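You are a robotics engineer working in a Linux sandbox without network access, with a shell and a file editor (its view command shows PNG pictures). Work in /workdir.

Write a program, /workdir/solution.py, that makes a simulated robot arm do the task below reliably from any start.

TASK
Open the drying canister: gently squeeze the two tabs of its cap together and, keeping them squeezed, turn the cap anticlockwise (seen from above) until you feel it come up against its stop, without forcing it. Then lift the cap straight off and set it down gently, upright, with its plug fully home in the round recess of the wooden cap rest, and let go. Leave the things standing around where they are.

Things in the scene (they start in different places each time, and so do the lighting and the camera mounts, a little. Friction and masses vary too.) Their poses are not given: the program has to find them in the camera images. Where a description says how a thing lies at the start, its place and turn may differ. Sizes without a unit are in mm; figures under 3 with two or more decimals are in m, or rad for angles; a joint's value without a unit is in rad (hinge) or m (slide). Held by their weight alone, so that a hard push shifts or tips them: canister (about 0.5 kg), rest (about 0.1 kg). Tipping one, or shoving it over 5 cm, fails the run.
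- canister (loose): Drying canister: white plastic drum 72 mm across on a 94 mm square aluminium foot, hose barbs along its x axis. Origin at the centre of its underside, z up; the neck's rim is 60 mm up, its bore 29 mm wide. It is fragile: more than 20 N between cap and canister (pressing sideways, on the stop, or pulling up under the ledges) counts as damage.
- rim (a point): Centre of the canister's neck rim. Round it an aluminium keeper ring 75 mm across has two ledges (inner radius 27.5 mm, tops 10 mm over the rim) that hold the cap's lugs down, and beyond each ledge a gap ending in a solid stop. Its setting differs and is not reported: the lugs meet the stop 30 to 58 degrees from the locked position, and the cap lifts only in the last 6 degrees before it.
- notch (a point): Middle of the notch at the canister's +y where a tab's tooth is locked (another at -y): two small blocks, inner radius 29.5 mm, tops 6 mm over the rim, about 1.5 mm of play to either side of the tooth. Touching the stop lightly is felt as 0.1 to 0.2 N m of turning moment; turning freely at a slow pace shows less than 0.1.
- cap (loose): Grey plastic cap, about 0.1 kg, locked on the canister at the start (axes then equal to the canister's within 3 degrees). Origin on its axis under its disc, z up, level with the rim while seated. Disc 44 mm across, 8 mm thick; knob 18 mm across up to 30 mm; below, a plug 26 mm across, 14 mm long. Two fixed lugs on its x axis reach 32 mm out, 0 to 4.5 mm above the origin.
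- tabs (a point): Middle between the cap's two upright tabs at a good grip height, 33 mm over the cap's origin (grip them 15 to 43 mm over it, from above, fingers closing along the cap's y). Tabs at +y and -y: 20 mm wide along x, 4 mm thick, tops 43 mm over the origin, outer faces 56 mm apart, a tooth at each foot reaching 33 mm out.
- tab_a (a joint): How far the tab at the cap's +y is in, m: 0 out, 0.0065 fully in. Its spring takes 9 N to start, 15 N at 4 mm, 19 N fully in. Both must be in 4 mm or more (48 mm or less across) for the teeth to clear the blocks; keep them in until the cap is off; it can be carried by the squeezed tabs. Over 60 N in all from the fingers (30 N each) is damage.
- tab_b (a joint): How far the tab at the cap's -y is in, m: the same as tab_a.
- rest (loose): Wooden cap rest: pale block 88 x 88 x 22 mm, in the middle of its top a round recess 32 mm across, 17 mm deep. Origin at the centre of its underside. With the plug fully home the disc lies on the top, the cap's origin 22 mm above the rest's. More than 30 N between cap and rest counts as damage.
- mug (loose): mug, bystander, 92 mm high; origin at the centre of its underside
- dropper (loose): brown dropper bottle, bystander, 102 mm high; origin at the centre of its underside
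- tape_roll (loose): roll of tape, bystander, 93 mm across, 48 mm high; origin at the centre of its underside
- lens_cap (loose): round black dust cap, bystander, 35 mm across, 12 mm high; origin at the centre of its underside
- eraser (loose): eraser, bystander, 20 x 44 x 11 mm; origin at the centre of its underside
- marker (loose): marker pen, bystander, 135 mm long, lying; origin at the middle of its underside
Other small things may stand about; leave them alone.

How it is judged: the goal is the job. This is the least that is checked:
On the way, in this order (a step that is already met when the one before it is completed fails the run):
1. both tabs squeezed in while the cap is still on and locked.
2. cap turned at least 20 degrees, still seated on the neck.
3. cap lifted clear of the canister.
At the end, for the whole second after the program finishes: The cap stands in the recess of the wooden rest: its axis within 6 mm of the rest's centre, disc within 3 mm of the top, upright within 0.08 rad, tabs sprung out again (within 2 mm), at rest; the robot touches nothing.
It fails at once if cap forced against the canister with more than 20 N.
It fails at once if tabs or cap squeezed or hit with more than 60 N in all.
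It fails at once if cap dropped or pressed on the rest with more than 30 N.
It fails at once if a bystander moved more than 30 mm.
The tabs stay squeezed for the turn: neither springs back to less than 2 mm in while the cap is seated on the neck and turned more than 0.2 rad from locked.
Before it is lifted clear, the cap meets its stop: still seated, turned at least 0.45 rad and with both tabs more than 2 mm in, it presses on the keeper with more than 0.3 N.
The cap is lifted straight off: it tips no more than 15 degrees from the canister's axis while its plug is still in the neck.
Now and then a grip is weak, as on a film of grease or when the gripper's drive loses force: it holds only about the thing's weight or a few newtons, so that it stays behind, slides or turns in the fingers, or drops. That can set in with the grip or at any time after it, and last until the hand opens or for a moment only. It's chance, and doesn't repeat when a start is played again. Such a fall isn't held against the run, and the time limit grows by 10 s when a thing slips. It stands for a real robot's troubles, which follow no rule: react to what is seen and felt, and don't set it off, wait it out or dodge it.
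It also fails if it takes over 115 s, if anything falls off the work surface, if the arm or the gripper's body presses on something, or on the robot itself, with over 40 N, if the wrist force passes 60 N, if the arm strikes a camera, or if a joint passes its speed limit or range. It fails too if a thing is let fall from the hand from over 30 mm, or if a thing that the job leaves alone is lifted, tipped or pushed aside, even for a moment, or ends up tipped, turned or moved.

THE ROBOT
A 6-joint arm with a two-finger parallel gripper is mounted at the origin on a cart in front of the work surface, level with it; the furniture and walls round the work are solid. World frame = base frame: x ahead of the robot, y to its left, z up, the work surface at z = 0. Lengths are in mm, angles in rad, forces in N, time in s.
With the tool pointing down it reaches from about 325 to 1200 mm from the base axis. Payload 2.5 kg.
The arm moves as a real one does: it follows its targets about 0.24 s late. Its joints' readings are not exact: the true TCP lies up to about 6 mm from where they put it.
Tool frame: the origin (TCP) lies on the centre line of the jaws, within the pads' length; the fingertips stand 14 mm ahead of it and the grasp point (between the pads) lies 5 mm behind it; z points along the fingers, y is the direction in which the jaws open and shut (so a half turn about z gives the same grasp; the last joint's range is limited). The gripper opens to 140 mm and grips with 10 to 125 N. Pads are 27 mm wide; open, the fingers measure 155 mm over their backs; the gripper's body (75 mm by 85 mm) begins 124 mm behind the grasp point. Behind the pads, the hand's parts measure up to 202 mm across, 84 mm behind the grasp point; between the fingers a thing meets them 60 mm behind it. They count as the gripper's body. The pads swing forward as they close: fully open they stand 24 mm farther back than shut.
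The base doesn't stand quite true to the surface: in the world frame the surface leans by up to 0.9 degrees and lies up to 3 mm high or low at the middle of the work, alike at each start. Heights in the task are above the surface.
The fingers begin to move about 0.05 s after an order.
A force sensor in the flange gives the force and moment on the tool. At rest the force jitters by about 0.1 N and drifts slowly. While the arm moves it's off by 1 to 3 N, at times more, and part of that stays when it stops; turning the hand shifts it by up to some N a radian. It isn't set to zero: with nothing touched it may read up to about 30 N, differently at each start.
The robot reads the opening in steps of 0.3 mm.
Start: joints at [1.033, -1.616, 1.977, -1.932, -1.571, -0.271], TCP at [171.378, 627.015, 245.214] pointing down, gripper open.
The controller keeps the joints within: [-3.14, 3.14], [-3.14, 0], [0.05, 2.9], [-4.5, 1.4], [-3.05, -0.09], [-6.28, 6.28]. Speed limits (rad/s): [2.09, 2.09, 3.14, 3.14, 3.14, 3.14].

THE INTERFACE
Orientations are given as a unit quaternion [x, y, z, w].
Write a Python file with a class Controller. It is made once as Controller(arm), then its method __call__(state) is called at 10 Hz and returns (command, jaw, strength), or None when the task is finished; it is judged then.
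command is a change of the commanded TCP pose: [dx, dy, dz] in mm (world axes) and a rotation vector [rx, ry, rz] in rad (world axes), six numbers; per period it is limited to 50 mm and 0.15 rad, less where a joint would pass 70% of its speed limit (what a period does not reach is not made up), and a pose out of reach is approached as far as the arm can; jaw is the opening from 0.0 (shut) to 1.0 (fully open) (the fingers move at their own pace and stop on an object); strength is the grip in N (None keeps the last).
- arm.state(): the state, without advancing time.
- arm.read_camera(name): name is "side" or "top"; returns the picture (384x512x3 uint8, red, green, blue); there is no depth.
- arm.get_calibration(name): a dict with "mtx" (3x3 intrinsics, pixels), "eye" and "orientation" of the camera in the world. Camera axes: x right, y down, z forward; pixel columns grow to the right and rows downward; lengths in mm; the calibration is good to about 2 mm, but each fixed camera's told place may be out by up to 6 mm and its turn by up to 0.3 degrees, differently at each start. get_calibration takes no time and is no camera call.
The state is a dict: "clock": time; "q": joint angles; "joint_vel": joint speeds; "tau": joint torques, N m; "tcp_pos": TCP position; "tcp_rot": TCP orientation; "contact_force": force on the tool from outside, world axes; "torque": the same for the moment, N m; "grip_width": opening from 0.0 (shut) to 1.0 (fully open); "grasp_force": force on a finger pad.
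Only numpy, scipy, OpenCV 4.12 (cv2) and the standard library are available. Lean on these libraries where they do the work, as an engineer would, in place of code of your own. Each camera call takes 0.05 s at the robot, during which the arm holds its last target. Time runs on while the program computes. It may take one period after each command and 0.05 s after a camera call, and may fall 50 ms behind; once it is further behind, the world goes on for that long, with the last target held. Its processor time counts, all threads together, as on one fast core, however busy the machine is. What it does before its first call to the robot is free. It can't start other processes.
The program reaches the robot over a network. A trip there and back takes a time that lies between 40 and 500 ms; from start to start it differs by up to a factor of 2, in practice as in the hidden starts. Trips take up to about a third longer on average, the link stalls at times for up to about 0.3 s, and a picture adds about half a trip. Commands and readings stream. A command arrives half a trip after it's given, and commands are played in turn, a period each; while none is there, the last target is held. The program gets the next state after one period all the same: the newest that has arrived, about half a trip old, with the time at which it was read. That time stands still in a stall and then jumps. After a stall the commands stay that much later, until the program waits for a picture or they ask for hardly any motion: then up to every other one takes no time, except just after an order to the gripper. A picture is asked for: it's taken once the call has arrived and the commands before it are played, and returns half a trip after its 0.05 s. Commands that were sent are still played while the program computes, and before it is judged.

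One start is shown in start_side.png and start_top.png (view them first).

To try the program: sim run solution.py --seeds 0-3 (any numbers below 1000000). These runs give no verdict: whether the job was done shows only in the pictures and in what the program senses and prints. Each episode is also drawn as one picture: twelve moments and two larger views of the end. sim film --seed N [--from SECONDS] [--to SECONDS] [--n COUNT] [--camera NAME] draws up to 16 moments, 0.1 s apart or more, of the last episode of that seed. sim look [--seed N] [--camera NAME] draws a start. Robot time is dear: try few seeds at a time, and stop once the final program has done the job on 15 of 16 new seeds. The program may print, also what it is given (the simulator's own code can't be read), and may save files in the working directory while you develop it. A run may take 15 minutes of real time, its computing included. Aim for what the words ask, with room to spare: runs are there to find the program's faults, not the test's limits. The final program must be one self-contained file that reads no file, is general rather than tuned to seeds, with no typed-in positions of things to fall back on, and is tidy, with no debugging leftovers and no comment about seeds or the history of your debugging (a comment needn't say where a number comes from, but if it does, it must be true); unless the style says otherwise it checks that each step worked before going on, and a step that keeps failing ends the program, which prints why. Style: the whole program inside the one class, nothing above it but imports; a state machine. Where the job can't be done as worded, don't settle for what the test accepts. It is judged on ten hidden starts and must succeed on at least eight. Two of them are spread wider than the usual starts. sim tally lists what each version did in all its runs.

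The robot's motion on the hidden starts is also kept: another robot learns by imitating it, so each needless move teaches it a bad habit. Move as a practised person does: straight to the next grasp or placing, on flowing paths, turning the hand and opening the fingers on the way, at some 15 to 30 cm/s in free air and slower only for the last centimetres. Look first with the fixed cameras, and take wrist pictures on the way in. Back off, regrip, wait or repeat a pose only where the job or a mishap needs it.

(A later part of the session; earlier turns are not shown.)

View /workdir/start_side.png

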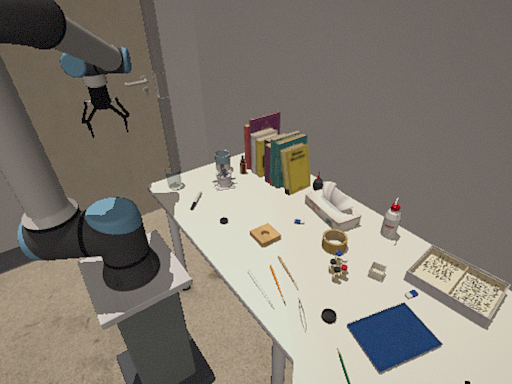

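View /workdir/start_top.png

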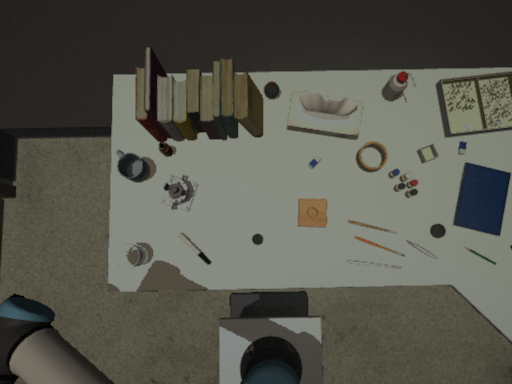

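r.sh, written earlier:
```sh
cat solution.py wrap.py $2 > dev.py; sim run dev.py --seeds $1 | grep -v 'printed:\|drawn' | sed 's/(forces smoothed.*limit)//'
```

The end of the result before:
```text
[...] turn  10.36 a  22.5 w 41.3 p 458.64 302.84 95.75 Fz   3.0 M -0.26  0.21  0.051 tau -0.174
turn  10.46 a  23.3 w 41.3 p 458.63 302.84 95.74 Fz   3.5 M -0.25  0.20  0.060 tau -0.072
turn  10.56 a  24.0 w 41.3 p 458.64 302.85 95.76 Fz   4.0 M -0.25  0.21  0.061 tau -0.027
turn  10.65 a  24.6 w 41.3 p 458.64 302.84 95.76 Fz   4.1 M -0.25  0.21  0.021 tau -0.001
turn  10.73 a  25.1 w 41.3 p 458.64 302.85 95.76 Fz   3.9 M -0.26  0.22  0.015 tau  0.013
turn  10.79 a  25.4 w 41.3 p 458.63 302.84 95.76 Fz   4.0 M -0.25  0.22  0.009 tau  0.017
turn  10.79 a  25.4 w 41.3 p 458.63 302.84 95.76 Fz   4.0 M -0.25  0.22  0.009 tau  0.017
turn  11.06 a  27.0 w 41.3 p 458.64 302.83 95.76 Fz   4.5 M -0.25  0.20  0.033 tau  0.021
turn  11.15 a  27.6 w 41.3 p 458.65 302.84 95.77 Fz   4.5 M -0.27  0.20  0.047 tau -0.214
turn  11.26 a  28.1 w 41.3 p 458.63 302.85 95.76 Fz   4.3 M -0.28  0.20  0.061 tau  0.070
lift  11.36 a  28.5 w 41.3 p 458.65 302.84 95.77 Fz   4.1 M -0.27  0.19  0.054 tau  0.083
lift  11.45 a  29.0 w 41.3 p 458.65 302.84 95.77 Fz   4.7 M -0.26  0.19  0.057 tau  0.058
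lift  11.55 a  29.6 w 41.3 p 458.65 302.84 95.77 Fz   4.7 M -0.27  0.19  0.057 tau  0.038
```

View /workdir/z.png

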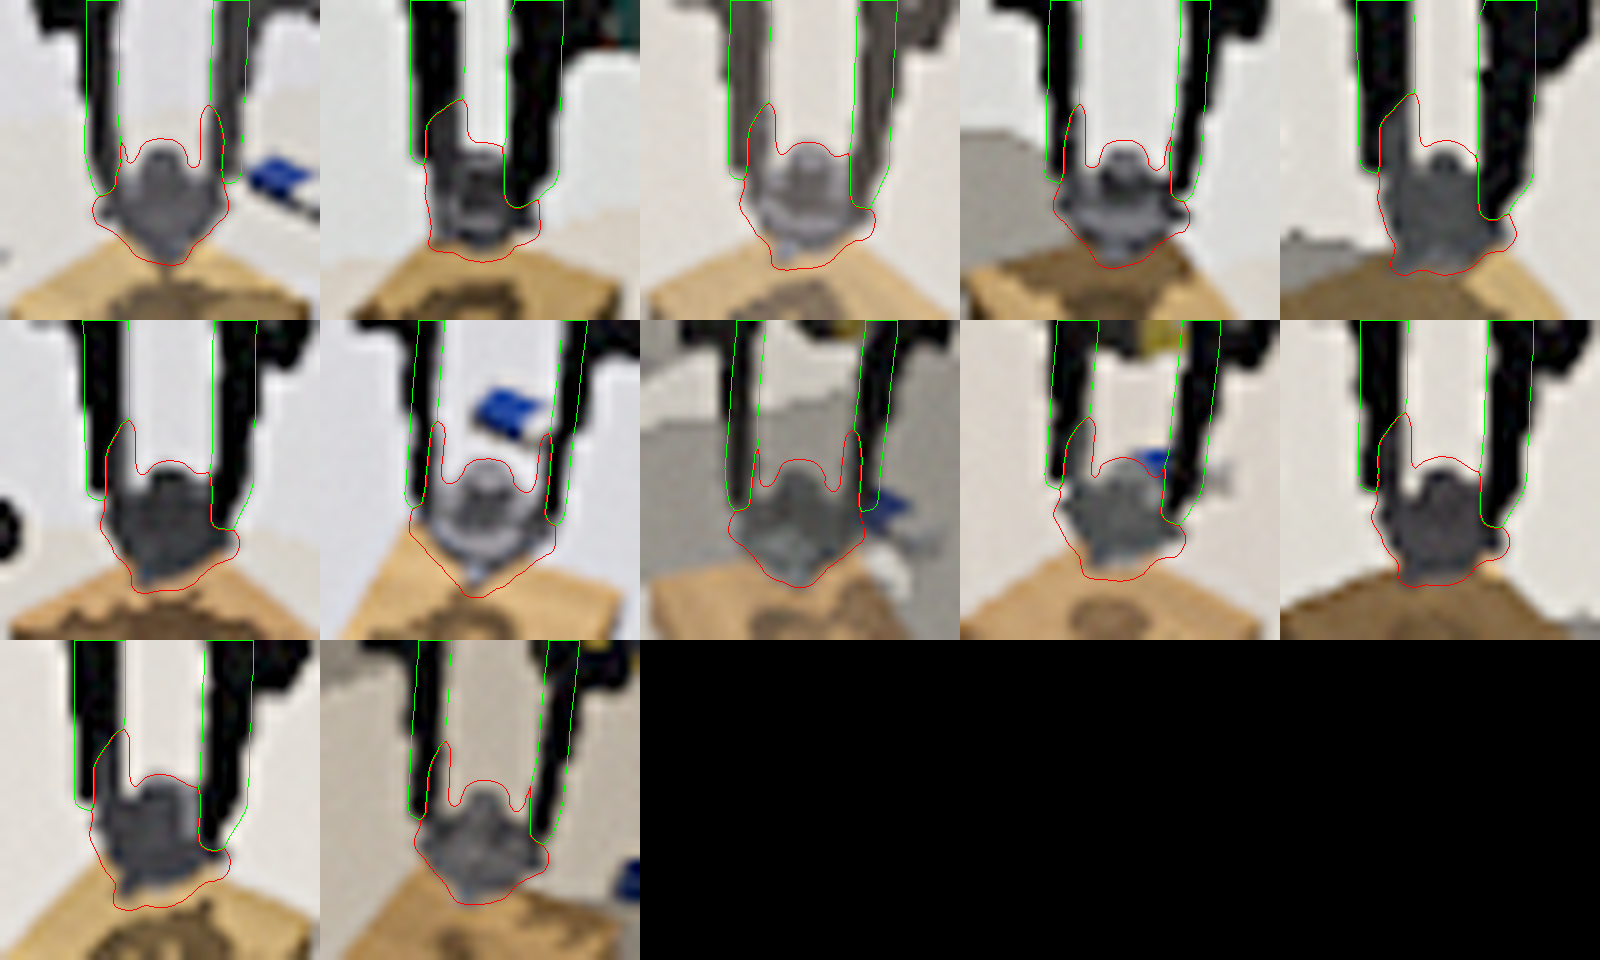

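```bash
cd /workdir && cat -n solution.py | sed -n 1,400p
```

```bash
cd /workdir && cat -n solution.py | sed -n '401,$p'; cat q3.py wrap.py r.sh
```

```text
     1	import cv2
     2	import numpy as np
     3	from scipy.interpolate import BSpline
     4	from scipy.optimize import least_squares, minimize
     5	from scipy.spatial.transform import Rotation
     6	
     7	
     8	class Controller:
     9	    """Opens the drying canister and stands its cap in the wooden rest.
    10	
    11	    A state machine: each state is a generator that yields once per control
    12	    period and returns the name of the next state. Units: mm, rad, N, s.
    13	    A pose is [x, y, z, yaw].
    14	
    15	        survey > approach > align > squeeze > turn > lift > carry > inspect
    16	               > find_recess > seat > release > verify > done
    17	
    18	    After a mishap, regrip, raise_cap or relocate lead back into that line.
    19	    """
    20	
    21	    PERIOD = 0.1
    22	    UP = np.array([0.0, 0.0, 1.0])
    23	
    24	    # The things.
    25	    RIM = 60.0              # cap origin over the canister's underside
    26	    REST_TOP = 22.0
    27	    PLUG = 14.0
    28	    TABS_OUT = 56.0         # across the tabs
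    29	    TABS_IN = 42.0          # opening read with both tabs fully in
    30	
    31	    # The robot and its cell.
    32	    JAW_RANGE = 140.0
    33	    FINGERTIP = 14.0        # ahead of the TCP, jaws shut
    34	    WRIST_COVER = (-2.0, -1.5, 390.5)   # TCP to the wrist's blue cover: tool down, first joint at 0
    35	    WRIST_COVER_RADIUS = 46.0
    36	    SURFACE = np.array([0.0095, -0.0042, -2.3])  # the work surface's lean: z = a x + b y + c
    37	
    38	    # How the job is done.
    39	    GRIP_HEIGHT = 33.0      # TCP over the cap's origin
    40	    HOVER = 48.0            # TCP over the grip point, fingertips clear of the tabs
    41	    JAW_CLEAR = 76.0
    42	    JAW_NEAR = 68.0
    43	    JAW_SQUEEZE = 34.0
    44	    GRIP_FORCE = 23.0
    45	    SPEED = 280.0
    46	    ACCELERATION = 450.0
    47	    SLOW_FROM = np.radians(21)      # of the turn
    48	    EARLIEST_STOP = np.radians(27)
    49	    LATEST_STOP = np.radians(68)
    50	    CARRY_HEIGHT = 130.0    # of the cap's origin
    51	    CLEARANCE = 30.0        # plug over the rest while the cap is inspected
    52	    CANISTER_PULL = 4.3     # more than the cap's weight, less than the canister's with it
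    53	    STOP_STEP = 0.022       # over the moment of free turning, N m
    54	    TOUCH_FORCE = 3.0
    55	    TOUCH_LEAD = 0.9        # how far the target may lead the arm when feeling for a surface
    56	    TRIES = 4
    57	
    58	    def __init__(self, arm):
    59	        self.arm = arm
    60	        self.states = {
    61	            "survey": self.survey, "approach": self.approach, "align": self.align,
    62	            "squeeze": self.squeeze, "turn": self.turn, "lift": self.lift,
    63	            "carry": self.carry, "inspect": self.inspect, "find_recess": self.find_recess,
    64	            "seat": self.seat, "release": self.release, "verify": self.verify,
    65	            "regrip": self.regrip, "raise_cap": self.raise_cap, "relocate": self.relocate,
    66	        }
    67	        self.phase = "survey"
    68	        self.step = self.survey()
    69	        self.tries = {}
    70	        self.sensed = None
    71	        self.pos = self.rot = None          # commanded TCP pose
    72	        self.jaw = self.JAW_RANGE
    73	        self.offset = np.zeros(3)           # from places seen by the top camera to arm coordinates
    74	        self.doubt = np.diag([1.7, 1.5, 0.0]) ** 2      # its covariance once the wrist is seen
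    75	        self.wrist = np.zeros(3)            # the offset last measured at the wrist
    76	        self.park_pos = self.park_rot = None    # the pose of the survey
    77	        self.top = self.side = None         # the survey's views
    78	        self.canister = self.rest = None    # their poses, as seen
    79	        self.cap_pos = self.cap_yaw = self.locked_yaw = None
    80	        self.grasp = None                   # the hand's orientation for taking the cap
    81	        self.on_canister = True             # the cap is, or was taken from, its seat on the neck
    82	        self.untouched = True               # the cap has not been gripped yet
    83	        self.free = None                    # the wrench read just before gripping
    84	        self.cap_in_hand = None             # the cap's axis from the TCP, tool axes
    85	        self.hold_height = None             # TCP over the held cap's origin
    86	        self.margin = None                  # how far out that height may be
    87	        self.canister_model = self.make_canister()
    88	        self.rest_model = self.make_rest()
    89	
    90	    def __call__(self, state):
    91	        self.sensed = state
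    92	        if self.pos is None:
    93	            self.pos = np.array(state["tcp_pos"], float)
    94	            self.rot = Rotation.from_quat(state["tcp_rot"])
    95	            self.park_pos, self.park_rot = self.pos.copy(), self.rot
    96	        last_pos, last_rot = self.pos.copy(), self.rot
    97	        while True:
    98	            try:
    99	                next(self.step)
   100	                break
   101	            except StopIteration as end:
   102	                self.phase = end.value
   103	                if self.phase not in self.states:
   104	                    return None
   105	                self.step = self.states[self.phase]()
   106	        turn = (self.rot * last_rot.inv()).as_rotvec()
   107	        return np.r_[self.pos - last_pos, turn], self.jaw / self.JAW_RANGE, self.GRIP_FORCE
   108	
   109	    def retry(self, trouble, state):
   110	        """Go to `state` to mend a trouble, or give up if it keeps coming back."""
   111	        self.tries[trouble] = self.tries.get(trouble, 0) + 1
   112	        if self.tries[trouble] >= self.TRIES:
   113	            return self.fail(f"{trouble}, {self.TRIES} times")
   114	        print(f"{self.phase}: {trouble}; going to {state}")
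   115	        return state
   116	
   117	    @staticmethod
   118	    def finish():
   119	        print("The cap stands in its rest.")
   120	        return "done"
   121	
   122	    @staticmethod
   123	    def fail(reason):
   124	        print("Giving up:", reason)
   125	        return "failed"
   126	
   127	    # ------------------------------------------------------------------ states
   128	
   129	    def survey(self):
   130	        """Find the canister and the rest before the arm is in the way."""
   131	        self.top, self.side = self.look("top"), self.look("side")
   132	        self.canister = self.find(self.canister_model)
   133	        self.rest = self.find(self.rest_model)
   134	        if self.canister is None or self.rest is None:
   135	            yield
   136	            return self.retry("canister or rest not found", "survey")
   137	        self.cap_pos = self.canister[:3] + self.RIM * self.UP
   138	        self.cap_yaw = self.locked_yaw = self.nearest_yaw(self.canister[3])
   139	        self.grasp = self.pointing_down(self.cap_yaw)
   140	        return "approach"
   141	
   142	    def approach(self):
   143	        """One sweep to just over the tabs, turning the hand and setting the jaws."""
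   144	        hover = self.grip_point() - self.grasp.apply([0, 0, self.HOVER])
   145	        over = np.r_[hover[:2], max(self.pos[2], hover[2])]
   146	        yield from self.glide([over, hover], self.grasp, self.JAW_CLEAR)
   147	        if self.untouched:
   148	            return "align"
   149	        yield from self.settle()
   150	        return "squeeze"
   151	
   152	    def align(self):
   153	        """See the hand in both cameras, which cancels their errors and the arm's."""
   154	        if (yield from self.sight_hand(self.canister_model, self.canister)) is None:
   155	            return self.retry("hand not seen", "align")
   156	        return "squeeze"
   157	
   158	    def squeeze(self):
   159	        """Come down round the tabs and press them in, rising as the pads swing forward."""
   160	        grip, aimed = self.grip_point(), self.offset.copy()
   161	        along, across, down = self.rot.as_matrix().T
   162	        way_in = grip + 0.6 * down * (down @ (self.pos - grip))
   163	        if (yield from self.watch(self.glide([way_in, grip], jaw=self.JAW_NEAR), self.bump_test())):
   164	            return self.retry("the fingers landed on something", "relocate")
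   165	        yield from self.move_jaws(self.TABS_OUT + 5, 5)
   166	        self.free = self.wrench()
   167	        touched, before = not self.untouched, self.width()
   168	        self.untouched = False
   169	        for _ in range(25):
   170	            self.jaw = self.jaw - 1.7 if self.jaw > self.TABS_IN else self.JAW_SQUEEZE
   171	            ahead = np.clip(self.jaw - 3, self.TABS_IN, self.TABS_OUT)      # the arm lags the jaws
   172	            self.pos = grip - 1.3 * (self.pad_setback(self.TABS_OUT) - self.pad_setback(ahead)) * down
   173	            yield
   174	            push = np.cross(self.UP, (self.wrench() - self.free)[3:]) @ across
   175	            if not touched and (abs(push) > 0.06 or self.width() < self.TABS_OUT):
   176	                touched = True                  # the first pad to touch tells how far off centre the cap is
   177	                aside = np.sign(push) * max(0.0, ((self.width() + before) / 2 - self.TABS_OUT) / 2)
   178	                self.observe_offset(across, across @ aimed + aside, 0.7)
   179	            before = self.width()
   180	            if self.squeezed() and self.jaw == self.JAW_SQUEEZE:
   181	                self.cap_in_hand = np.array([along @ (self.offset - aimed), 0, 0])
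   182	                return "turn" if self.on_canister else "lift"
   183	        return self.retry("the tabs did not go in", "relocate" if self.empty() else "regrip")
   184	
   185	    def turn(self):
   186	        """Turn anticlockwise, bearing down lightly, until the moment steps up at the stop."""
   187	        slow = self.turned() > self.SLOW_FROM
   188	        if self.turned() > self.EARLIEST_STOP:      # resumed after a mishap, perhaps right at the stop
   189	            self.cap_yaw -= np.radians(8)
   190	            yield from self.glide([self.pos], self.pointing_down(self.cap_yaw))
   191	        readings, clock = [], None
   192	        while self.turned() < self.LATEST_STOP:
   193	            slow = slow or self.turned() > self.SLOW_FROM
   194	            self.cap_yaw += np.radians(6 if slow else 16) * self.PERIOD
   195	            self.rot = self.pointing_down(self.cap_yaw)
   196	            yield
   197	            if not self.squeezed():
   198	                return self.retry("the grip gave way", "regrip")
   199	            if self.sensed["clock"] == clock:
   200	                continue
   201	            clock = self.sensed["clock"]
   202	            load = self.wrench() - self.free
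   203	            self.pos[2] += 0.012 * (load[2] - np.clip(load[2], 2.0, 4.0))
   204	            readings.append((-load[5], -self.sensed["tau"][5]))
   205	            if self.turned() > self.EARLIEST_STOP and self.at_stop(*np.transpose(readings)):
   206	                return "lift"
   207	        print("turn: no clear stop was felt within its range; trying whether the cap lifts")
   208	        return "lift"
   209	
   210	    def lift(self):
   211	        """Ease off the stop and draw the cap straight up, minding that the canister stays."""
   212	        seated = self.pos.copy()
   213	        self.hold_height = -(seated - self.cap_pos - self.offset) @ self.rot.apply(self.UP)
   214	        if self.on_canister:
   215	            self.cap_yaw -= np.radians(1.3)
   216	            self.rot = self.pointing_down(self.cap_yaw)
   217	            yield from self.wait(3)
   218	        loads = [0.0, 0.0]
   219	
   220	        def heavy():
   221	            loads.append((self.wrench() - self.free)[2])
   222	            return max(loads[-3:]) < -self.CANISTER_PULL
   223	
   224	        if (yield from self.watch(self.glide([seated + 10 * self.UP], speed=11, leave=11), heavy)):
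   225	            yield from self.glide([seated + 0.3 * self.UP], speed=15)
   226	            yield from self.wait(5)
   227	            return self.retry("the canister came up with the cap", "turn" if self.on_canister else "relocate")
   228	        yield from self.glide([seated + 26 * self.UP], speed=60, enter=11, leave=60)
   229	        return "carry"
   230	
   231	    def carry(self):
   232	        """Over the table's clutter to just above the recess."""
   233	        hover = self.home() + (self.PLUG + self.CLEARANCE) * self.UP
   234	        high = self.hold_height + self.CARRY_HEIGHT
   235	        if np.linalg.norm((hover - self.pos)[:2]) < 60:
   236	            high = max(hover[2], self.pos[2])
   237	        route = [np.r_[self.pos[:2], high], np.r_[hover[:2], high], hover]
   238	        level = self.pointing_down(self.yaw_of(self.rot))
   239	        if (yield from self.watch(self.glide(route, level, enter=60), self.empty)):
   240	            return self.retry("the cap slipped out", "relocate")
   241	        return "inspect"
   242	
   243	    def inspect(self):
   244	        """See the hand beside the rest, and whether the cap has slid down between the pads."""
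   245	        drop = yield from self.sight_hand(self.rest_model, self.rest, self.hold_height)
   246	        if self.empty():
   247	            return self.retry("the cap slipped out", "relocate")
   248	        if drop is None:
   249	            return self.retry("hand not seen", "inspect")
   250	        slid = drop - self.hold_height
   251	        self.margin = 1.5 if self.on_canister and self.squeezed() else 3.5
   252	        if slid > 4.5 or (slid < -4.5 and not self.on_canister):
   253	            print(f"inspect: the cap hangs {slid:.0f} mm lower in the fingers than expected")
   254	            self.hold_height, self.margin = drop, 5.0
   255	        return "find_recess"
   256	
   257	    def find_recess(self):
   258	        """Bring the plug down past the level of the rest's top, trying beside if it lands there."""
   259	        rim, grip_changed = self.home() + self.PLUG * self.UP, self.grip_test()
   260	        for aside in self.search_pattern():
   261	            over = rim + aside + self.margin * self.UP
   262	            way_in = np.r_[over[:2], (self.pos[2] + over[2]) / 2]
   263	            bumped = self.bump_test()
   264	            if (yield from self.watch(self.glide([way_in, over], speed=60), lambda: grip_changed() or bumped())):
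   265	                return self.retry("the cap moved in the fingers", "raise_cap")
   266	            touch = yield from self.feel_down(rim[2] - self.margin - 0.8, grip_changed)
   267	            if grip_changed():
   268	                return self.retry("the cap moved in the fingers", "raise_cap")
   269	            if not touch:
   270	                return "seat"
   271	            if self.sensed["tcp_pos"][2] > over[2] + 1.5:
   272	                return self.retry("the cap touched down too early", "raise_cap")
   273	            print("find_recess: the plug met the top of the rest; trying beside")
   274	            self.pos[2] = self.sensed["tcp_pos"][2] + 2.5
   275	            yield from self.wait(6)
   276	        return self.fail("the recess was not found")
   277	
   278	    def seat(self):
   279	        """Slide the plug in until the disc is felt to touch the rest."""
   280	        grip_changed, bumped = self.grip_test(), self.bump_test()
   281	        home_z = self.home()[2]
   282	        almost = np.r_[self.pos[:2], home_z + self.margin]
   283	        if not (yield from self.watch(self.glide([almost], speed=25), lambda: grip_changed() or bumped())):
   284	            yield from self.feel_down(home_z - self.margin - 3, grip_changed)
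   285	        self.pos[2] = max(self.pos[2], self.sensed["tcp_pos"][2] - self.TOUCH_LEAD)
   286	        return "release"
   287	
   288	    def raise_cap(self):
   289	        """Take the cap back up to where it can be inspected."""
   290	        self.pos[2] = self.sensed["tcp_pos"][2] + 2
   291	        yield
   292	        yield from self.glide([self.home() + (self.PLUG + self.CLEARANCE) * self.UP], speed=80)
   293	        return "inspect"
   294	
   295	    def release(self):
   296	        """Let the tabs out, which also draws the pads back, and rise clear."""
   297	        self.jaw = self.width()
   298	        yield from self.move_jaws(self.JAW_NEAR, 4)
   299	        yield from self.glide([self.pos + 60 * self.UP])
   300	        return "verify"
   301	
   302	    def verify(self):
   303	        """Check in the side camera that the cap stands in the recess."""
   304	        yield from self.settle()
   305	        if self.cap_is_home(self.look("side")):
   306	            return self.finish()
   307	        return self.retry("the cap is not seen in the recess", "relocate")
   308	
   309	    def regrip(self):
   310	        """Let go of the cap where it stands, to take a fresh grip."""
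   311	        if self.on_canister:
   312	            self.cap_yaw += self.wrap(self.hand_pose()[3] - self.cap_yaw)
   313	            self.grasp = self.pointing_down(self.cap_yaw)
   314	        self.jaw = self.JAW_CLEAR
   315	        yield from self.glide([self.pos], self.grasp)
   316	        yield from self.wait(4)
   317	        return "squeeze"
   318	
   319	    def relocate(self):
   320	        """Find where the cap has come to lie, with the arm and its shadow as they were in the survey."""
   321	        self.jaw = self.JAW_CLEAR
   322	        yield from self.glide([self.pos + 30 * self.UP], leave=120)
   323	        route = [np.r_[self.pos[:2], self.park_pos[2]], self.park_pos]
   324	        yield from self.glide(route, self.park_rot, enter=120)
   325	        yield from self.settle()
   326	        found = self.find_cap(self.look("top"), self.look("side"))
   327	        if found is None:
   328	            return self.fail("the cap cannot be found")
   329	        position, attitude = found
   330	        tilt, yaw = np.arccos(attitude.apply(self.UP)[2]), self.yaw_of(attitude)
   331	        if tilt > np.radians(55):
   332	            return self.fail("the cap lies on its side, where its tabs cannot be taken from above")
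   333	        upright = tilt < np.radians(15)
   334	
   335	        def seated_on(pose, height, slack):
   336	            miss = position - pose[:3] - height * self.UP
   337	            return upright and np.linalg.norm(miss[:2]) < slack and miss[2] < 5
   338	
   339	        if seated_on(self.rest, self.REST_TOP, 7):
   340	            return self.finish()
   341	        self.on_canister = self.on_canister and seated_on(self.canister, self.RIM, 10)
   342	        if not self.on_canister:            # a seated cap can only be as it was left
   343	            self.cap_pos = position
   344	            self.cap_yaw = self.nearest_yaw(yaw)
   345	        self.grasp = self.pointing_down(self.cap_yaw)
   346	        if not upright:
   347	            self.grasp = attitude * self.pointing_down(np.pi * np.round((self.cap_yaw - yaw) / np.pi))
   348	        return "approach"
   349	
   350	    # ------------------------------------------------------- camera to arm offset
   351	
   352	    def sight_hand(self, model, pose, drop=0.0):
   353	        """Bring the offset up to date beside a thing.
   354	
   355	        Returns how far under the TCP a held cap is seen, or None if the hand is not seen.
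   356	        """
   357	        yield from self.settle()
   358	        top, side = self.look("top"), self.look("side")
   359	        self.sensed = self.arm.state()
   360	        wrist = self.wrist_offset(top)
   361	        if wrist is None:
   362	            yield
   363	            return None
   364	        self.offset = self.offset + wrist - self.wrist
   365	        self.wrist = wrist
   366	        self.doubt = self.doubt + 0.8 ** 2 * np.diag([1, 1, 0])
   367	        slopes = self.project(side, pose[:3] + np.eye(3)) - self.project(side, pose[:3])
   368	        side["shift"] = self.side_shift(model, pose) - self.offset @ slopes
   369	        right, drop = self.hand_fit(side, drop)
   370	        self.observe_offset(slopes[:, 0], self.offset @ slopes[:, 0] - right, 0.25)
   371	        return drop
   372	
   373	    def observe_offset(self, direction, value, noise):
   374	        """Kalman update by a reading of `direction @ offset`; wild readings are left out."""
   375	        miss = value - direction @ self.offset
   376	        variance = direction @ self.doubt @ direction + noise ** 2
   377	        if miss ** 2 < 11 * variance:
   378	            gain = self.doubt @ direction / variance
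   379	            self.offset = self.offset + gain * miss
   380	            self.doubt = self.doubt - np.outer(gain, gain) * variance
   381	
   382	    # ------------------------------------------------------------------ motion
   383	
   384	    @staticmethod
   385	    def pointing_down(yaw):
   386	        return Rotation.from_euler("xz", [np.pi, yaw])
   387	
   388	    @staticmethod
   389	    def yaw_of(rotation):
   390	        x_axis = rotation.apply([1, 0, 0])
   391	        return np.arctan2(x_axis[1], x_axis[0])
   392	
   393	    @staticmethod
   394	    def wrap(angle):
   395	        return (angle + np.pi) % (2 * np.pi) - np.pi
   396	
   397	    def nearest_yaw(self, yaw):
   398	        """Of the two hand yaws that give the same grasp, the one that turns the wrist less."""
   399	        now = self.yaw_of(self.rot)
   400	        sweep = np.arctan2(self.cap_pos[1], self.cap_pos[0]) - np.arctan2(self.pos[1], self.pos[0])
```

```text
   401	        return yaw + np.pi * np.round((now + sweep - yaw) / np.pi)
   402	
   403	    def turned(self):
   404	        return self.cap_yaw - self.locked_yaw
   405	
   406	    def grip_point(self):
   407	        return self.cap_pos + self.offset - self.grasp.apply([0, 0, self.GRIP_HEIGHT])
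   408	
   409	    def home(self):
   410	        """Where the TCP is when the held cap is home in the rest."""
   411	        return (self.rest[:3] + self.offset - self.rot.apply(self.cap_in_hand) * [1, 1, 0]
   412	                + (self.REST_TOP + self.hold_height) * self.UP)
   413	
   414	    @staticmethod
   415	    def pad_setback(width):
   416	        """How far the pads stand behind their shut position: they swing on 100 mm links."""
   417	        return 99.9 - np.sqrt(100.0 ** 2 - (width / 2 - 5) ** 2)
   418	
   419	    @staticmethod
   420	    def wait(periods):
   421	        for _ in range(periods):
   422	            yield
   423	
   424	    def move_jaws(self, width, periods):
   425	        for opening in np.linspace(self.jaw, width, periods + 1)[1:]:
   426	            self.jaw = opening
   427	            yield
   428	
   429	    def glide(self, points, rot=None, jaw=None, speed=SPEED, enter=0.0, leave=0.0):
   430	        """Move to the last point on a curve that rounds off the points before it."""
   431	        control = np.vstack([self.pos, *points])
   432	        degree = min(2, len(points))
   433	        knots = np.r_[[0] * degree, np.linspace(0, 1, len(control) - degree + 1), [1] * degree]
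   434	        curve = BSpline(knots, control, degree)(np.linspace(0, 1, 200))
   435	        steps = np.linalg.norm(np.diff(curve, axis=0), axis=1)
   436	        along = np.r_[0, np.cumsum(steps)]
   437	        pace = np.minimum(speed, np.sqrt(np.minimum(
   438	            enter ** 2 + 2 * self.ACCELERATION * along,
   439	            leave ** 2 + 2 * self.ACCELERATION * (along[-1] - along))))
   440	        times = np.r_[0, np.cumsum(2 * steps / (pace[1:] + pace[:-1] + 1e-9) + 1e-9)]
   441	        start_rot, start_jaw = self.rot, self.jaw
   442	        turn = np.zeros(3) if rot is None else (rot * start_rot.inv()).as_rotvec()
   443	        periods = int(np.ceil(max(times[-1] / self.PERIOD, 1.5 * np.linalg.norm(turn) / 0.13)))
   444	        for part in np.linspace(0, 1, periods + 1)[1:]:
   445	            ease = part * part * (3 - 2 * part)
   446	            self.pos = np.array([np.interp(part * times[-1], times, axis) for axis in curve.T])
   447	            self.rot = Rotation.from_rotvec(turn * ease) * start_rot
   448	            if jaw is not None:
   449	                self.jaw = start_jaw + (jaw - start_jaw) * ease
   450	            yield
   451	
   452	    def settle(self):
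   453	        """Let the arm catch up with its target."""
   454	        for _ in range(20):
   455	            if np.linalg.norm(self.sensed["tcp_pos"] - self.pos) < 3.5:
   456	                return
   457	            yield
   458	
   459	    @staticmethod
   460	    def watch(motion, alarm):
   461	        """Run a motion, but break it off and return True as soon as `alarm()` holds."""
   462	        for _ in motion:
   463	            yield
   464	            if alarm():
   465	                return True
   466	        return False
   467	
   468	    def feel_down(self, lowest, alarm):
   469	        """Creep down until something is touched (True), or to `lowest` or an alarm (False)."""
   470	        forces = [self.wrench()[2]]
   471	        for _ in range(150):
   472	            height = self.sensed["tcp_pos"][2]
   473	            if height < lowest or alarm():
   474	                return False
   475	            self.pos[2] = np.clip(height - self.TOUCH_LEAD, self.pos[2] - 0.3, self.pos[2])
   476	            yield
   477	            if self.wrench()[2] > np.median(forces) + self.TOUCH_FORCE:
   478	                break
   479	            forces.append(self.wrench()[2])
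   480	        return True
   481	
   482	    def search_pattern(self):
   483	        """Sideways shifts at which to try the plug, likeliest first."""
   484	        spots = [radius * np.array([np.cos(angle), np.sin(angle), 0])
   485	                 for radius, count in ((0, 1), (4.5, 6), (8.5, 12))
   486	                 for angle in np.linspace(0, 2 * np.pi, count, endpoint=False)]
   487	        weights = np.linalg.inv(self.doubt + 4 * np.eye(3))
   488	        return sorted(spots, key=lambda spot: spot @ weights @ spot)
   489	
   490	    # ------------------------------------------------------------------- touch
   491	
   492	    def wrench(self):
   493	        return np.r_[self.sensed["contact_force"], self.sensed["torque"]]
   494	
   495	    def width(self):
   496	        return self.sensed["grip_width"] * self.JAW_RANGE
   497	
   498	    def squeezed(self):
   499	        """Both tabs are in, between the pads."""
   500	        return abs(self.width() - self.TABS_IN) < 3 and self.sensed["grasp_force"] > 12
   501	
   502	    def empty(self):
   503	        return self.width() < self.TABS_IN - 4
   504	
   505	    def grip_test(self):
   506	        """A test for the jaws having given way, or closed on nothing, from now on."""
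   507	        start = self.width()
   508	        return lambda: abs(self.width() - start) > 2.5
   509	
   510	    def bump_test(self):
   511	        """A test for an upward push well beyond the force sensor's error in motion."""
   512	        start = self.wrench()[2]
   513	        return lambda: self.wrench()[2] > start + 8
   514	
   515	    def at_stop(self, flange, joint):
   516	        """Whether two histories of the turning moment end in the step that the stop gives.
   517	
   518	        The flange sensor drifts as the hand turns, and the last joint's torque jumps at any
   519	        change of speed. So either both show the same step, or the joint's stays level on it.
   520	        """
   521	        if len(flange) < 9:
   522	            return False
   523	        calm = [moment for moment in joint[:-4] if 0.005 < moment < 0.048][-30:]
   524	        rise = joint[-4:] - (max(np.median(calm), 0.018) if len(calm) > 3 else 0.03)
   525	        step = flange[-2:] - np.median(flange[-8:-3])
   526	        agreed = min(*step, *rise[-2:]) > self.STOP_STEP and np.abs(step - rise[-2:]).max() < 0.035
   527	        return agreed or rise.min() > max(self.STOP_STEP, 0.6 * rise.max())
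   528	
   529	    # ------------------------------------------------------------------ models
   530	    # A model is a list of prisms (drawing layer, corners, side shade, top shade)
   531	    # with a table of the shades' usual colours as a share of the table top's.
   532	
   533	    @staticmethod
   534	    def prism(outline, low, high):
   535	        return np.c_[np.vstack([outline, outline]), np.repeat([low, high], len(outline))]
   536	
   537	    def disc(self, radius, low, high):
   538	        angles = np.linspace(0, 2 * np.pi, 20, endpoint=False)
   539	        return self.prism(radius * np.c_[np.cos(angles), np.sin(angles)], low, high)
   540	
   541	    def box(self, x0, x1, y0, y1, low, high):
   542	        return self.prism([[x0, y0], [x1, y0], [x1, y1], [x0, y1]], low, high)
   543	
   544	    def make_canister(self):
   545	        parts = [(0, self.box(-47, 47, -47, 47, 0, 6), 1, 2),       # foot
   546	                 (1, self.disc(36, 6, 50), 3, 3),                   # drum
   547	                 (2, self.disc(37.5, 50, 69), 11, 4),               # keeper ring
   548	                 (4, self.disc(22, 60, 68), 5, 6),                  # cap disc
   549	                 (5, self.disc(9, 68, 90), 5, 7)]                   # knob
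   550	        for k in (1, -1):
   551	            parts += [(1, self.box(36 * k, 56.5 * k, -4, 4, 24, 32), 8, 8),         # barb
   552	                      (3, self.box(20 * k, 27 * k, -5, 5, 60, 64.5), 5, 6),         # lug
   553	                      (3, self.box(-6, 6, 20 * k, 33 * k, 60, 65), 5, 6),           # tooth
   554	                      (5, self.box(-10, 10, 24 * k, 28 * k, 62, 103), 9, 10)]       # tab
   555	        greys = [1, 0.35, 0.93, 0.55, 0.93, 0.15, 0.6, 0.58, 0.5, 0.22, 0.53, 0.4]
   556	        front_lit = [1, 0.8, 0.9, 0.95, 0.9, 0.45, 0.5, 0.5, 0.5, 0.45, 0.5, 0.9]
   557	        return {"parts": parts, "shades": np.outer(greys, np.ones(3)), "lit": np.outer(front_lit, np.ones(3)),
   558	                "middle": 45, "symmetry": np.pi}
   559	
   560	    def make_cap(self, squeeze=0.0):
   561	        parts = [(0, self.disc(13, -14, 0), 3, 3), (2, self.disc(22, 0, 8), 1, 2), (3, self.disc(9, 8, 30), 1, 2)]
   562	        for k in (1, -1):
   563	            parts += [(1, self.box(20 * k, 32 * k, -4, 4, 0, 4.5), 1, 2),
   564	                      (1, self.box(-5, 5, 18 * k, (33 - squeeze) * k, 0, 5), 1, 2),
   565	                      (3, self.box(-10, 10, (24 - squeeze) * k, (28 - squeeze) * k, 2, 43), 1, 2)]
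   566	        return {"parts": parts, "shades": np.outer([1, 0.3, 0.55, 0.75], np.ones(3))}
   567	
   568	    def make_rest(self):
   569	        parts = [(0, self.box(-44, 44, -44, 44, 0, 22), 1, 2),      # block
   570	                 (1, self.disc(16, 22, 22), 3, 3),                  # recess wall
   571	                 (2, self.disc(14.5, 5, 5), 4, 4)]                  # recess floor
   572	        dark, pale = [0.5, 0.35, 0.2], [1.02, 0.78, 0.45]
   573	        return {"parts": parts, "shades": np.array([[1, 1, 1], dark, pale, dark, pale]),
   574	                "middle": 20, "symmetry": np.pi / 2, "feature": self.warmth}
   575	
   576	    @staticmethod
   577	    def warmth(colours):
   578	        """Red less blue, in linear light: high on wood, nil on the table and on its shadows."""
   579	        return 0.4 * colours ** 2.2 @ [[1], [0], [-1]]
   580	
   581	    @staticmethod
   582	    def hue(colours):
   583	        """Red less blue as a share of both: the same on wood in light and in shadow, nil on the cap."""
   584	        return (colours[:, :1] - colours[:, 2:]) / (colours[:, :1] + colours[:, 2:] + 0.1)
   585	
   586	    def pads(self, width):
   587	        """The two fingers' lower ends, about the TCP with the tool down."""
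   588	        tip = self.pad_setback(width) - self.FINGERTIP
   589	        return [self.box(-12.5, 12.5, k * width / 2, k * (width / 2 + 7.5), tip, tip + 90) for k in (1, -1)]
   590	
   591	    # ------------------------------------------------------------------ vision
   592	
   593	    def look(self, camera):
   594	        return self.make_view(self.arm.read_camera(camera), self.arm.get_calibration(camera))
   595	
   596	    @staticmethod
   597	    def make_view(image, calibration):
   598	        rays = Rotation.from_quat(calibration["orientation"]).as_matrix() @ np.transpose(calibration["mtx"])
   599	        return {"image": np.asarray(image, np.float32), "eye": np.asarray(calibration["eye"], float),
   600	                "rays": rays, "shift": np.zeros(2)}
   601	
   602	    @staticmethod
   603	    def project(view, points):
   604	        pixels = (points - view["eye"]) @ view["rays"]
   605	        return pixels[..., :2] / pixels[..., 2:] + view["shift"]
   606	
   607	    @staticmethod
   608	    def back_project(view, pixel, z):
   609	        ray = np.linalg.solve(view["rays"].T, np.r_[pixel - view["shift"], 1])
   610	        return view["eye"] + ray * (z - view["eye"][2]) / ray[2]
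   611	
   612	    def on_surface(self, xy):
   613	        return np.r_[xy[:2], self.SURFACE @ np.r_[xy[:2], 1]]
   614	
   615	    @staticmethod
   616	    def crop(image, corner, size):
   617	        rows = np.clip(corner[1] + np.arange(size), 0, image.shape[0] - 1)
   618	        columns = np.clip(corner[0] + np.arange(size), 0, image.shape[1] - 1)
   619	        return image[np.ix_(rows, columns)]
   620	
   621	    def window(self, view, point, size):
   622	        """The square of picture round a point, as a share of the table top's colour."""
   623	        corner = np.round(self.project(view, point) - size / 2).astype(int)
   624	        table = np.percentile(self.crop(view["image"], corner - 10, size + 20), 70, axis=(0, 1))
   625	        return corner, self.crop(view["image"], corner, size) / (table + 1)
   626	
   627	    def render(self, view, model, pose, corner, size, fine=5):
   628	        """How much of each pixel of a window each of the model's shades covers."""
   629	        turn = Rotation.from_rotvec(pose[3] * self.UP).as_matrix().T
   630	        parts = [(layer, corners @ turn + pose[:3], side, top) for layer, corners, side, top in model["parts"]]
   631	        parts.sort(key=lambda part: (part[0], -np.linalg.norm((part[1].mean(0) - view["eye"])[:2])))
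   632	        labels = np.zeros((size * fine, size * fine), np.uint8)
   633	        for _, corners, side, top in parts:
   634	            pixels = np.round(((self.project(view, corners) - corner + 0.5) * fine - 0.5) * 16).astype(np.int32)
   635	            cv2.fillConvexPoly(labels, cv2.convexHull(pixels), side, cv2.LINE_8, 4)
   636	            cv2.fillConvexPoly(labels, pixels[len(pixels) // 2:], top, cv2.LINE_8, 4)
   637	        cover = np.dstack([cv2.resize(cv2.compare(labels, shade, cv2.CMP_EQ), (size, size),
   638	                                      interpolation=cv2.INTER_AREA) for shade in range(len(model["shades"]))])
   639	        return cv2.GaussianBlur(cover.astype(np.float32) / 255, (0, 0), 0.55)
   640	
   641	    def misfit(self, view, model, pose, corner, patch):
   642	        seen = patch.reshape(-1, 3)
   643	        cover = self.render(view, model, pose, corner, len(patch)).reshape(len(seen), -1)
   644	        feature = model.get("feature", np.asarray)
   645	        return self.shade_fit(cover, feature(seen), feature(model["shades"]))
   646	
   647	    @staticmethod
   648	    def shade_fit(cover, seen, usual):
   649	        """Robust difference between pixels and a drawn model, with the shades' colours fitted."""
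   650	        error = np.zeros((len(seen), 1))
   651	        for _ in range(3):
   652	            weighted = (cover / (1 + error)).T
   653	            shades = np.linalg.solve(weighted @ cover + 0.3 * np.eye(len(weighted)),
   654	                                     weighted @ seen + 0.3 * usual)
   655	            error = ((cover @ shades - seen) ** 2).mean(1, keepdims=True) / 0.08 ** 2
   656	        return np.log1p(error).mean()
   657	
   658	    @staticmethod
   659	    def descend(cost, start, steps):
   660	        """Local minimum of a cost, to a twentieth of the first steps."""
   661	        count = len(steps)
   662	        result = minimize(lambda x: cost(start + x * steps), np.zeros(count), method="Nelder-Mead",
   663	                          options={"initial_simplex": np.vstack([np.zeros(count), np.eye(count)]),
   664	                                   "xatol": 0.05, "fatol": 1})
   665	        return start + result.x * steps
   666	
   667	    @staticmethod
< truncated lines 268-300 >
... yaw in hits]
   701	        score, spot, yaw = max(hits, key=lambda hit: hit[0])
   702	        if score < 0.5:
   703	            return None
   704	        corner, patch = self.window(self.top, spot + middle, 48)
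   705	        x, y, yaw = self.descend(lambda p: self.misfit(self.top, model, [p[0], p[1], spot[2], p[2]], corner, patch),
   706	                                 np.r_[spot[:2], yaw], [2.5, 2.5, 0.06])
   707	        return np.r_[x, y, spot[2], yaw]
   708	
   709	    def side_shift(self, model, pose):
   710	        """Pixels by which the first side picture shows a thing away from `pose`."""
   711	        corner, patch = self.window(self.side, pose[:3] + model["middle"] * self.UP, 48)
   712	        rough = self.match(self.side, model, pose[:3], [pose[3]], 5)[2]
   713	        return self.descend(lambda shift: self.misfit(dict(self.side, shift=shift), model, pose, corner, patch),
   714	                            rough, [0.5, 0.5])
   715	
   716	    def hand_pose(self):
   717	        return np.r_[self.sensed["tcp_pos"], self.yaw_of(Rotation.from_quat(self.sensed["tcp_rot"]))]
   718	
   719	    @staticmethod
   720	    def overlay_misfit(seen, behind, cover, shades):
   721	        """Misfit per pixel of a model drawn over an earlier picture on which shadows may have fallen."""
   722	        gamma = 2.2                     # the camera blurs in linear light
   723	        model, ground = cover[:, 1:] @ shades ** gamma, cover[:, :1] * behind ** gamma
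   724	        light = np.clip(((seen ** gamma - model) * ground).sum(1) / ((ground ** 2).sum(1) + 1e-6), 0.45 ** gamma, 1.05)
   725	        drawn = (model + light[:, None] * ground) ** (1 / gamma)
   726	        return np.log1p(((drawn - seen) ** 2).mean(1) / 35 ** 2)
   727	
   728	    def hand_fit(self, view, drop):
   729	        """Fit the fingers, and the cap if it is held about `drop` under the TCP, in a side picture.
   730	
   731	        Returns how many pixels to the right of their expected place they are, and the cap's drop.
   732	        """
   733	        pose, size = self.hand_pose(), 36
   734	        corner = np.round(self.project(view, pose[:3] - 20 * self.UP) - size / 2).astype(int)
   735	        cap = self.make_cap((self.TABS_OUT - self.width()) / 2)["parts"] if drop else []
   736	        pads = [(3, corners, 4, 4) for corners in self.pads(self.width())]
   737	
   738	        def draw(parts, right=0.0):
   739	            model = {"parts": parts, "shades": np.zeros((5, 3))}
   740	            return self.render(view, model, pose, corner - [right, 0], size).reshape(size * size, -1)
   741	
   742	        def hand(depth):
   743	            return pads + [(layer, corners - depth * self.UP, side, top) for layer, corners, side, top in cap]
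   744	
   745	        region = self.disc(30 + self.width() / 3, -70 if drop else -10, 20)
   746	        near = draw([(0, region, 1, 1)])[:, 1] > 0.5
   747	        seen = self.crop(view["image"], corner, size).reshape(-1, 3)
   748	        behind = self.crop(self.side["image"], corner, size).reshape(-1, 3)
   749	        usual = draw(hand(drop))
   750	        black = np.percentile(seen[usual[:, 4] > 0.3], 20, axis=0)
   751	        grey = np.median(seen[usual[:, 1:3].sum(1) > 0.8], axis=0) if drop else black
   752	        shades = np.array([grey, grey, 1.2 * grey, black])
   753	
   754	        def cost(x):
   755	            return self.overlay_misfit(seen[near], behind[near], draw(hand(x[1]), x[0])[near], shades).sum()
   756	
   757	        slides = range(-3, 22, 3) if drop else [0]
   758	        grid = [(right, drop + slid) for right in np.arange(-1.5, 1.6, 0.5) for slid in slides]
   759	        return self.descend(cost, np.array(min(grid, key=cost)), [0.4, 2.0])
   760	
   761	    def scene(self, support, position=None, attitude=None):
   762	        """A model, in world coordinates, of the canister's body, the rest or neither, and the cap."""
   763	        cap = self.make_cap()
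   764	        parts, shades, top = [], cap["shades"], -np.inf
   765	        if support is not None:
   766	            model, pose, height = support
   767	            turn = Rotation.from_rotvec(pose[3] * self.UP)
   768	            parts = [(layer, turn.apply(corners) + pose[:3], side + 3, face + 3)
   769	                     for layer, corners, side, face in model["parts"] if layer < 3]
   770	            shades, top = np.vstack([shades, model["shades"][1:]]), pose[2] + height
   771	        if position is not None:
   772	            sunk = position[2] < top + self.PLUG / 2        # then the plug, layer 0, is hidden
   773	            parts += [(layer + 3, attitude.apply(corners) + position, side, face)
   774	                      for layer, corners, side, face in cap["parts"] if layer or not sunk]
   775	        return {"parts": parts, "shades": shades}
   776	
   777	    def scene_cost(self, views, spot, support, feature=np.asarray):
   778	        """The function that gives the misfit of a cap's pose near a spot, summed over views."""
   779	        windows = [(view, *self.window(view, spot, 36)) for view in views]
   780	
   781	        def cost(position=None, attitude=None):
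   782	            model = dict(self.scene(support, position, attitude), feature=feature)
   783	            return sum(self.misfit(view, model, np.zeros(4), corner, patch) for view, corner, patch in windows)
   784	
   785	        return cost
   786	
   787	    def cap_is_home(self, side):
   788	        """Whether a side picture shows the cap down on the rest, rather than higher or not at all."""
   789	        side["shift"] = self.side_shift(self.rest_model, self.rest)
   790	        home = self.rest[:3] + self.REST_TOP * self.UP
   791	        cost = self.scene_cost([side], home + 10 * self.UP, (self.rest_model, self.rest, self.REST_TOP), self.hue)
   792	        attitude = Rotation.from_rotvec(self.yaw_of(self.rot) * self.UP)
   793	        rise = min(range(0, 24, 2), key=lambda rise: cost(home + rise * self.UP, attitude))
   794	        return rise < 10 and cost(home + rise * self.UP, attitude) < cost()
   795	
   796	    def fit_cap(self, views, spot, support):
   797	        """The cap's best pose near a spot on a support, or on the table: (gain in fit, position, attitude)."""
   798	        cost = self.scene_cost(views, spot + 10 * self.UP, support)
   799	        corners = np.vstack([part[1] for part in self.make_cap()["parts"]])
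   800	
   801	        def unpack(x):
   802	            attitude = Rotation.from_rotvec(x[3] * self.UP) * Rotation.from_rotvec([x[4], x[5], 0])
   803	            position = x[:3] - attitude.apply(10 * self.UP)
   804	            if support is None:
   805	                position[2] = self.on_surface(position)[2] - attitude.apply(corners)[:, 2].min()
   806	            return position, attitude
   807	
   808	        def penalised(x):
   809	            astray = (np.linalg.norm(x[:3] - spot - 10 * self.UP) / 25) ** 2 + (x[4] ** 2 + x[5] ** 2) / 0.7 ** 2
   810	            return cost(*unpack(x)) + (0.06 if support else 0.002) * astray
   811	
   812	        tilts = [0.65] if support else [0.65, 1.7, 2.05]
   813	        leans = [(0, 0)] + [(t * x, t * y) for t in tilts for x, y in ((1, 0), (-1, 0), (0, 1), (0, -1))]
   814	        starts = [np.r_[spot + rise * self.UP, yaw, lean] for rise in ((10, 22) if support else (10,))
   815	                  for yaw in np.arange(0, np.pi, np.pi / 10) for lean in leans]
   816	        ends = [self.descend(penalised, start, [5, 5, 5, 0.2, 0.2, 0.2])
   817	                for start in sorted(starts, key=penalised)[:3 if support else 6]]
   818	        best = min(ends, key=penalised)
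   819	        return cost() - penalised(best), *unpack(best)
   820	
   821	    def find_cap(self, top, side):
   822	        """Position and attitude of the loose cap, sought where the top picture has changed since the survey."""
   823	        darkened = cv2.GaussianBlur(np.log((self.top["image"] + 5) / (top["image"] + 5)), (0, 0), 4)
   824	        support = (self.canister_model, self.canister, self.RIM)
   825	        spot = self.canister[:3] + self.RIM * self.UP
   826	        neck = np.round(self.project(top, spot)).astype(int)
   827	        if darkened[neck[1], neck[0]].mean() < -0.25:       # the white neck is bare
   828	            table = np.zeros(darkened.shape[:2], np.uint8)
   829	            outline = np.array([[300, -550, 0], [850, -550, 0], [850, 450, 0], [300, 450, 0]])
   830	            cv2.fillConvexPoly(table, self.project(top, outline).astype(np.int32), 1)
   831	            pixel = np.array(cv2.minMaxLoc(darkened.max(2), table)[3], float)
   832	            spot = self.back_project(top, pixel, self.rest[2] + 30) - 10 * self.UP
   833	            on_rest = np.linalg.norm((spot - self.rest[:3])[:2]) < 45
   834	            support = (self.rest_model, self.rest, self.REST_TOP) if on_rest else None
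   835	        side["shift"] = self.side_shift(*(support or (self.rest_model, self.rest))[:2])
   836	        gain, *pose = self.fit_cap([top, side], spot, support)
   837	        return pose if gain > 0.08 else None
   838	
   839	    def wrist_offset(self, view):
   840	        """Reported less seen place of the wrist's blue cover in a top picture, or None."""
   841	        cover = self.sensed["tcp_pos"] + Rotation.from_rotvec(self.sensed["q"][0] * self.UP).apply(self.WRIST_COVER)
   842	        centre = self.project(view, cover)
   843	        radius = np.linalg.norm(self.project(view, cover + [self.WRIST_COVER_RADIUS, 0, 0]) - centre)
   844	        blue = view["image"][..., 2] - view["image"][..., 0]
   845	        level = np.median(cv2.getRectSubPix(blue, (15, 15), tuple(centre)))
   846	        angles = np.linspace(0, 2 * np.pi, 72, endpoint=False)
   847	        spokes = np.c_[np.cos(angles), np.sin(angles)]
   848	        radii = np.arange(0.4 * radius, 1.6 * radius, 0.1)
   849	        samples = (centre + spokes[:, None] * radii[:, None]).astype(np.float32)
   850	        outside = cv2.remap(blue, samples, None, cv2.INTER_LINEAR) < 0.4 * level
   851	        edge = centre + spokes * radii[np.argmax(outside, axis=1), None]
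   852	        circle = least_squares(lambda c: np.linalg.norm(edge - c[:2], axis=1) - c[2], np.r_[centre, radius],
   853	                               loss="cauchy", f_scale=0.5).x
   854	        if level < 10 or abs(circle[2] / radius - 1) > 0.1:
   855	            return None
   856	        return cover - self.back_project(view, circle[:2], cover[2])
import pickle,glob,numpy as np,cv2,time
from solution import Controller
np.set_printoptions(suppress=True,precision=1,linewidth=200)
class A:
    def __init__(s,P):s.P=P
    def state(s):return s.P[-1]['st']
E=[]
for f in sorted(glob.glob('data/e_*')):
    d=pickle.load(open(f,'rb'))
    if 'view' not in d['pics'][0] or d['canister'] is None:continue
    V=lambda p:dict(p['view'],image=p['view']['image'].astype(np.float32),shift=np.zeros(2))
    c=Controller(None);c.top,c.side=V(d['pics'][0]),V(d['pics'][1]);row=[]
    hh=d.get('hold_height') or (d['seated_z']-60-d['canister'][2] if d.get('seated_z') else 0)
    if d.get('hold_height'): hh=[l for l in d['log'] if l['tag']=='lift'][0]['p'][2]-60-d['canister'][2]
    if sum(l['tag']=='squeeze' for l in d['log'])>32 or f[-10:-4] in('621880','664851','222865'):continue
    if 'cap_in_hand' not in d: continue
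    c.rest=d['rest']=c.find(c.rest_model)
    for tag,m,pose,dr in(('align',c.canister_model,d['canister'],0),('inspect',c.rest_model,d['rest'],hh)):
        P=[p for p in d['pics'] if p['tag']==tag][:2]
        if len(P)<2:break
        c.arm=A(P);c.look=lambda n:V([p for p in P if p['cam']==n][0]);c.settle=lambda:iter(())
        hf=Controller.hand_fit
        c.hand_fit=lambda v,dd:(lambda r:(row.extend([r[0]*4,r[1]-dd] if dd else [r[0]*4]),r)[1])(hf(c,v,dd))
        t=time.time();list(c.sight_hand(m,pose,dr));t=time.time()-t
    print(f[-10:],np.array(row),c.offset[:2],d['offset'][:2],round(t,2))
    if len(row)==3:E.append(row)
print(np.mean(E,0),np.std(E,0))

import pickle,time
Base=Controller
class Controller(Base):
    def __init__(s,arm):
        s.log=[];s.pics=[];s.notes=[];super().__init__(arm)
    def look(s,c):
        v=super().look(c);s.pics.append(dict(cam=c,view=dict(v,image=v['image'].astype(np.uint8)),st=s.arm.state(),tag=s.phase,pos=s.pos.copy()));return v
    def observe_offset(s,*a):
        o=s.offset.copy();super().observe_offset(*a);s.notes.append('(%s miss %.1f)'%(s.offset[:2].round(1),(a[1]-a[0]@o)/np.linalg.norm(a[0])))
    def hand_fit(s,v,d):
        r=super().hand_fit(v,d)
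        if d:s.notes.append('(slid %.1f)'%(r[1]-d))
        return r
    def fit_cap(s,*a):
        r=super().fit_cap(*a);print('  fit gain %.2f'%r[0],r[1].round(),'tilt %.0f yaw %.0f'%(np.degrees(np.arccos(r[2].apply([0,0,1])[2])),np.degrees(s.yaw_of(r[2]))),'can',s.canister[:3].round(),'rest',s.rest[:3].round());return r
    def __call__(s,st):
        ph=s.phase
        try: r=super().__call__(st)
        except Exception:
            import traceback;traceback.print_exc();print(traceback.format_exc());r=None
        s.log.append(dict(st,p=s.pos.copy(),a=s.yaw_of(s.rot),jaw=s.jaw,tag=s.phase))
        if ph!=s.phase: s.notes.append('%s %.1f'%(s.phase,st['clock']))
        if r is None:
            nm='data/e_%d.pkl'%(time.time()*1000)
            keep={k:getattr(s,k,None) for k in('canister','rest','cap_pos','cap_yaw','cap_in_hand','offset','hold_height','locked_yaw')}
            pickle.dump(dict(log=s.log,pics=s.pics,**keep),open(nm,'wb'));print(nm,' | '.join(s.notes))
            try:
                F=lambda t:[l['contact_force'][2] for l in s.log if l['tag'] in t]
                sq=np.array(F(['squeeze','turn']))-s.free[2];M=np.array([l['torque'][2] for l in s.log if l['tag'] in('turn','lift')])-s.free[5]
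                PL=[l for l in s.log if l['tag'] in('find_recess','seat')];rel=[l for l in s.log if l['tag']=='release'][0];P=np.array(F(['find_recess','seat','release']))
                print('  can',s.canister[:2].round(),'yaw %.0f turned %.1f Fz %.1f..%.1f M med %.3f min %.3f | touch dz %.2f Fplace %.1f lat %.2f'%(np.degrees(s.locked_yaw),np.degrees(s.cap_yaw-s.locked_yaw),sq.min(),sq.max(),np.median(M),M.min(),rel['tcp_pos'][2]-s.home()[2],P.max()-np.median(P),max(np.linalg.norm(l['torque']-PL[3]['torque']) for l in PL[3:-4])))
                G=[l for l in s.log if l['tag'] in('turn','lift','carry','inspect','find_recess','seat')][4:];T=[l for l in s.log if l['tag']=='turn']
                print('  width %.1f..%.1f g %.1f..%.1f sink %.2f'%(min(l['grip_width'] for l in G)*140,max(l['grip_width'] for l in G)*140,min(l['grasp_force'] for l in G),max(l['grasp_force'] for l in G),T[0]['p'][2]-T[-1]['p'][2]))
            except Exception as e: print(e)
        return r
cat solution.py wrap.py $2 > dev.py; sim run dev.py --seeds $1 | grep -v 'printed:\|drawn' | sed 's/(forces smoothed.*limit)//'
```

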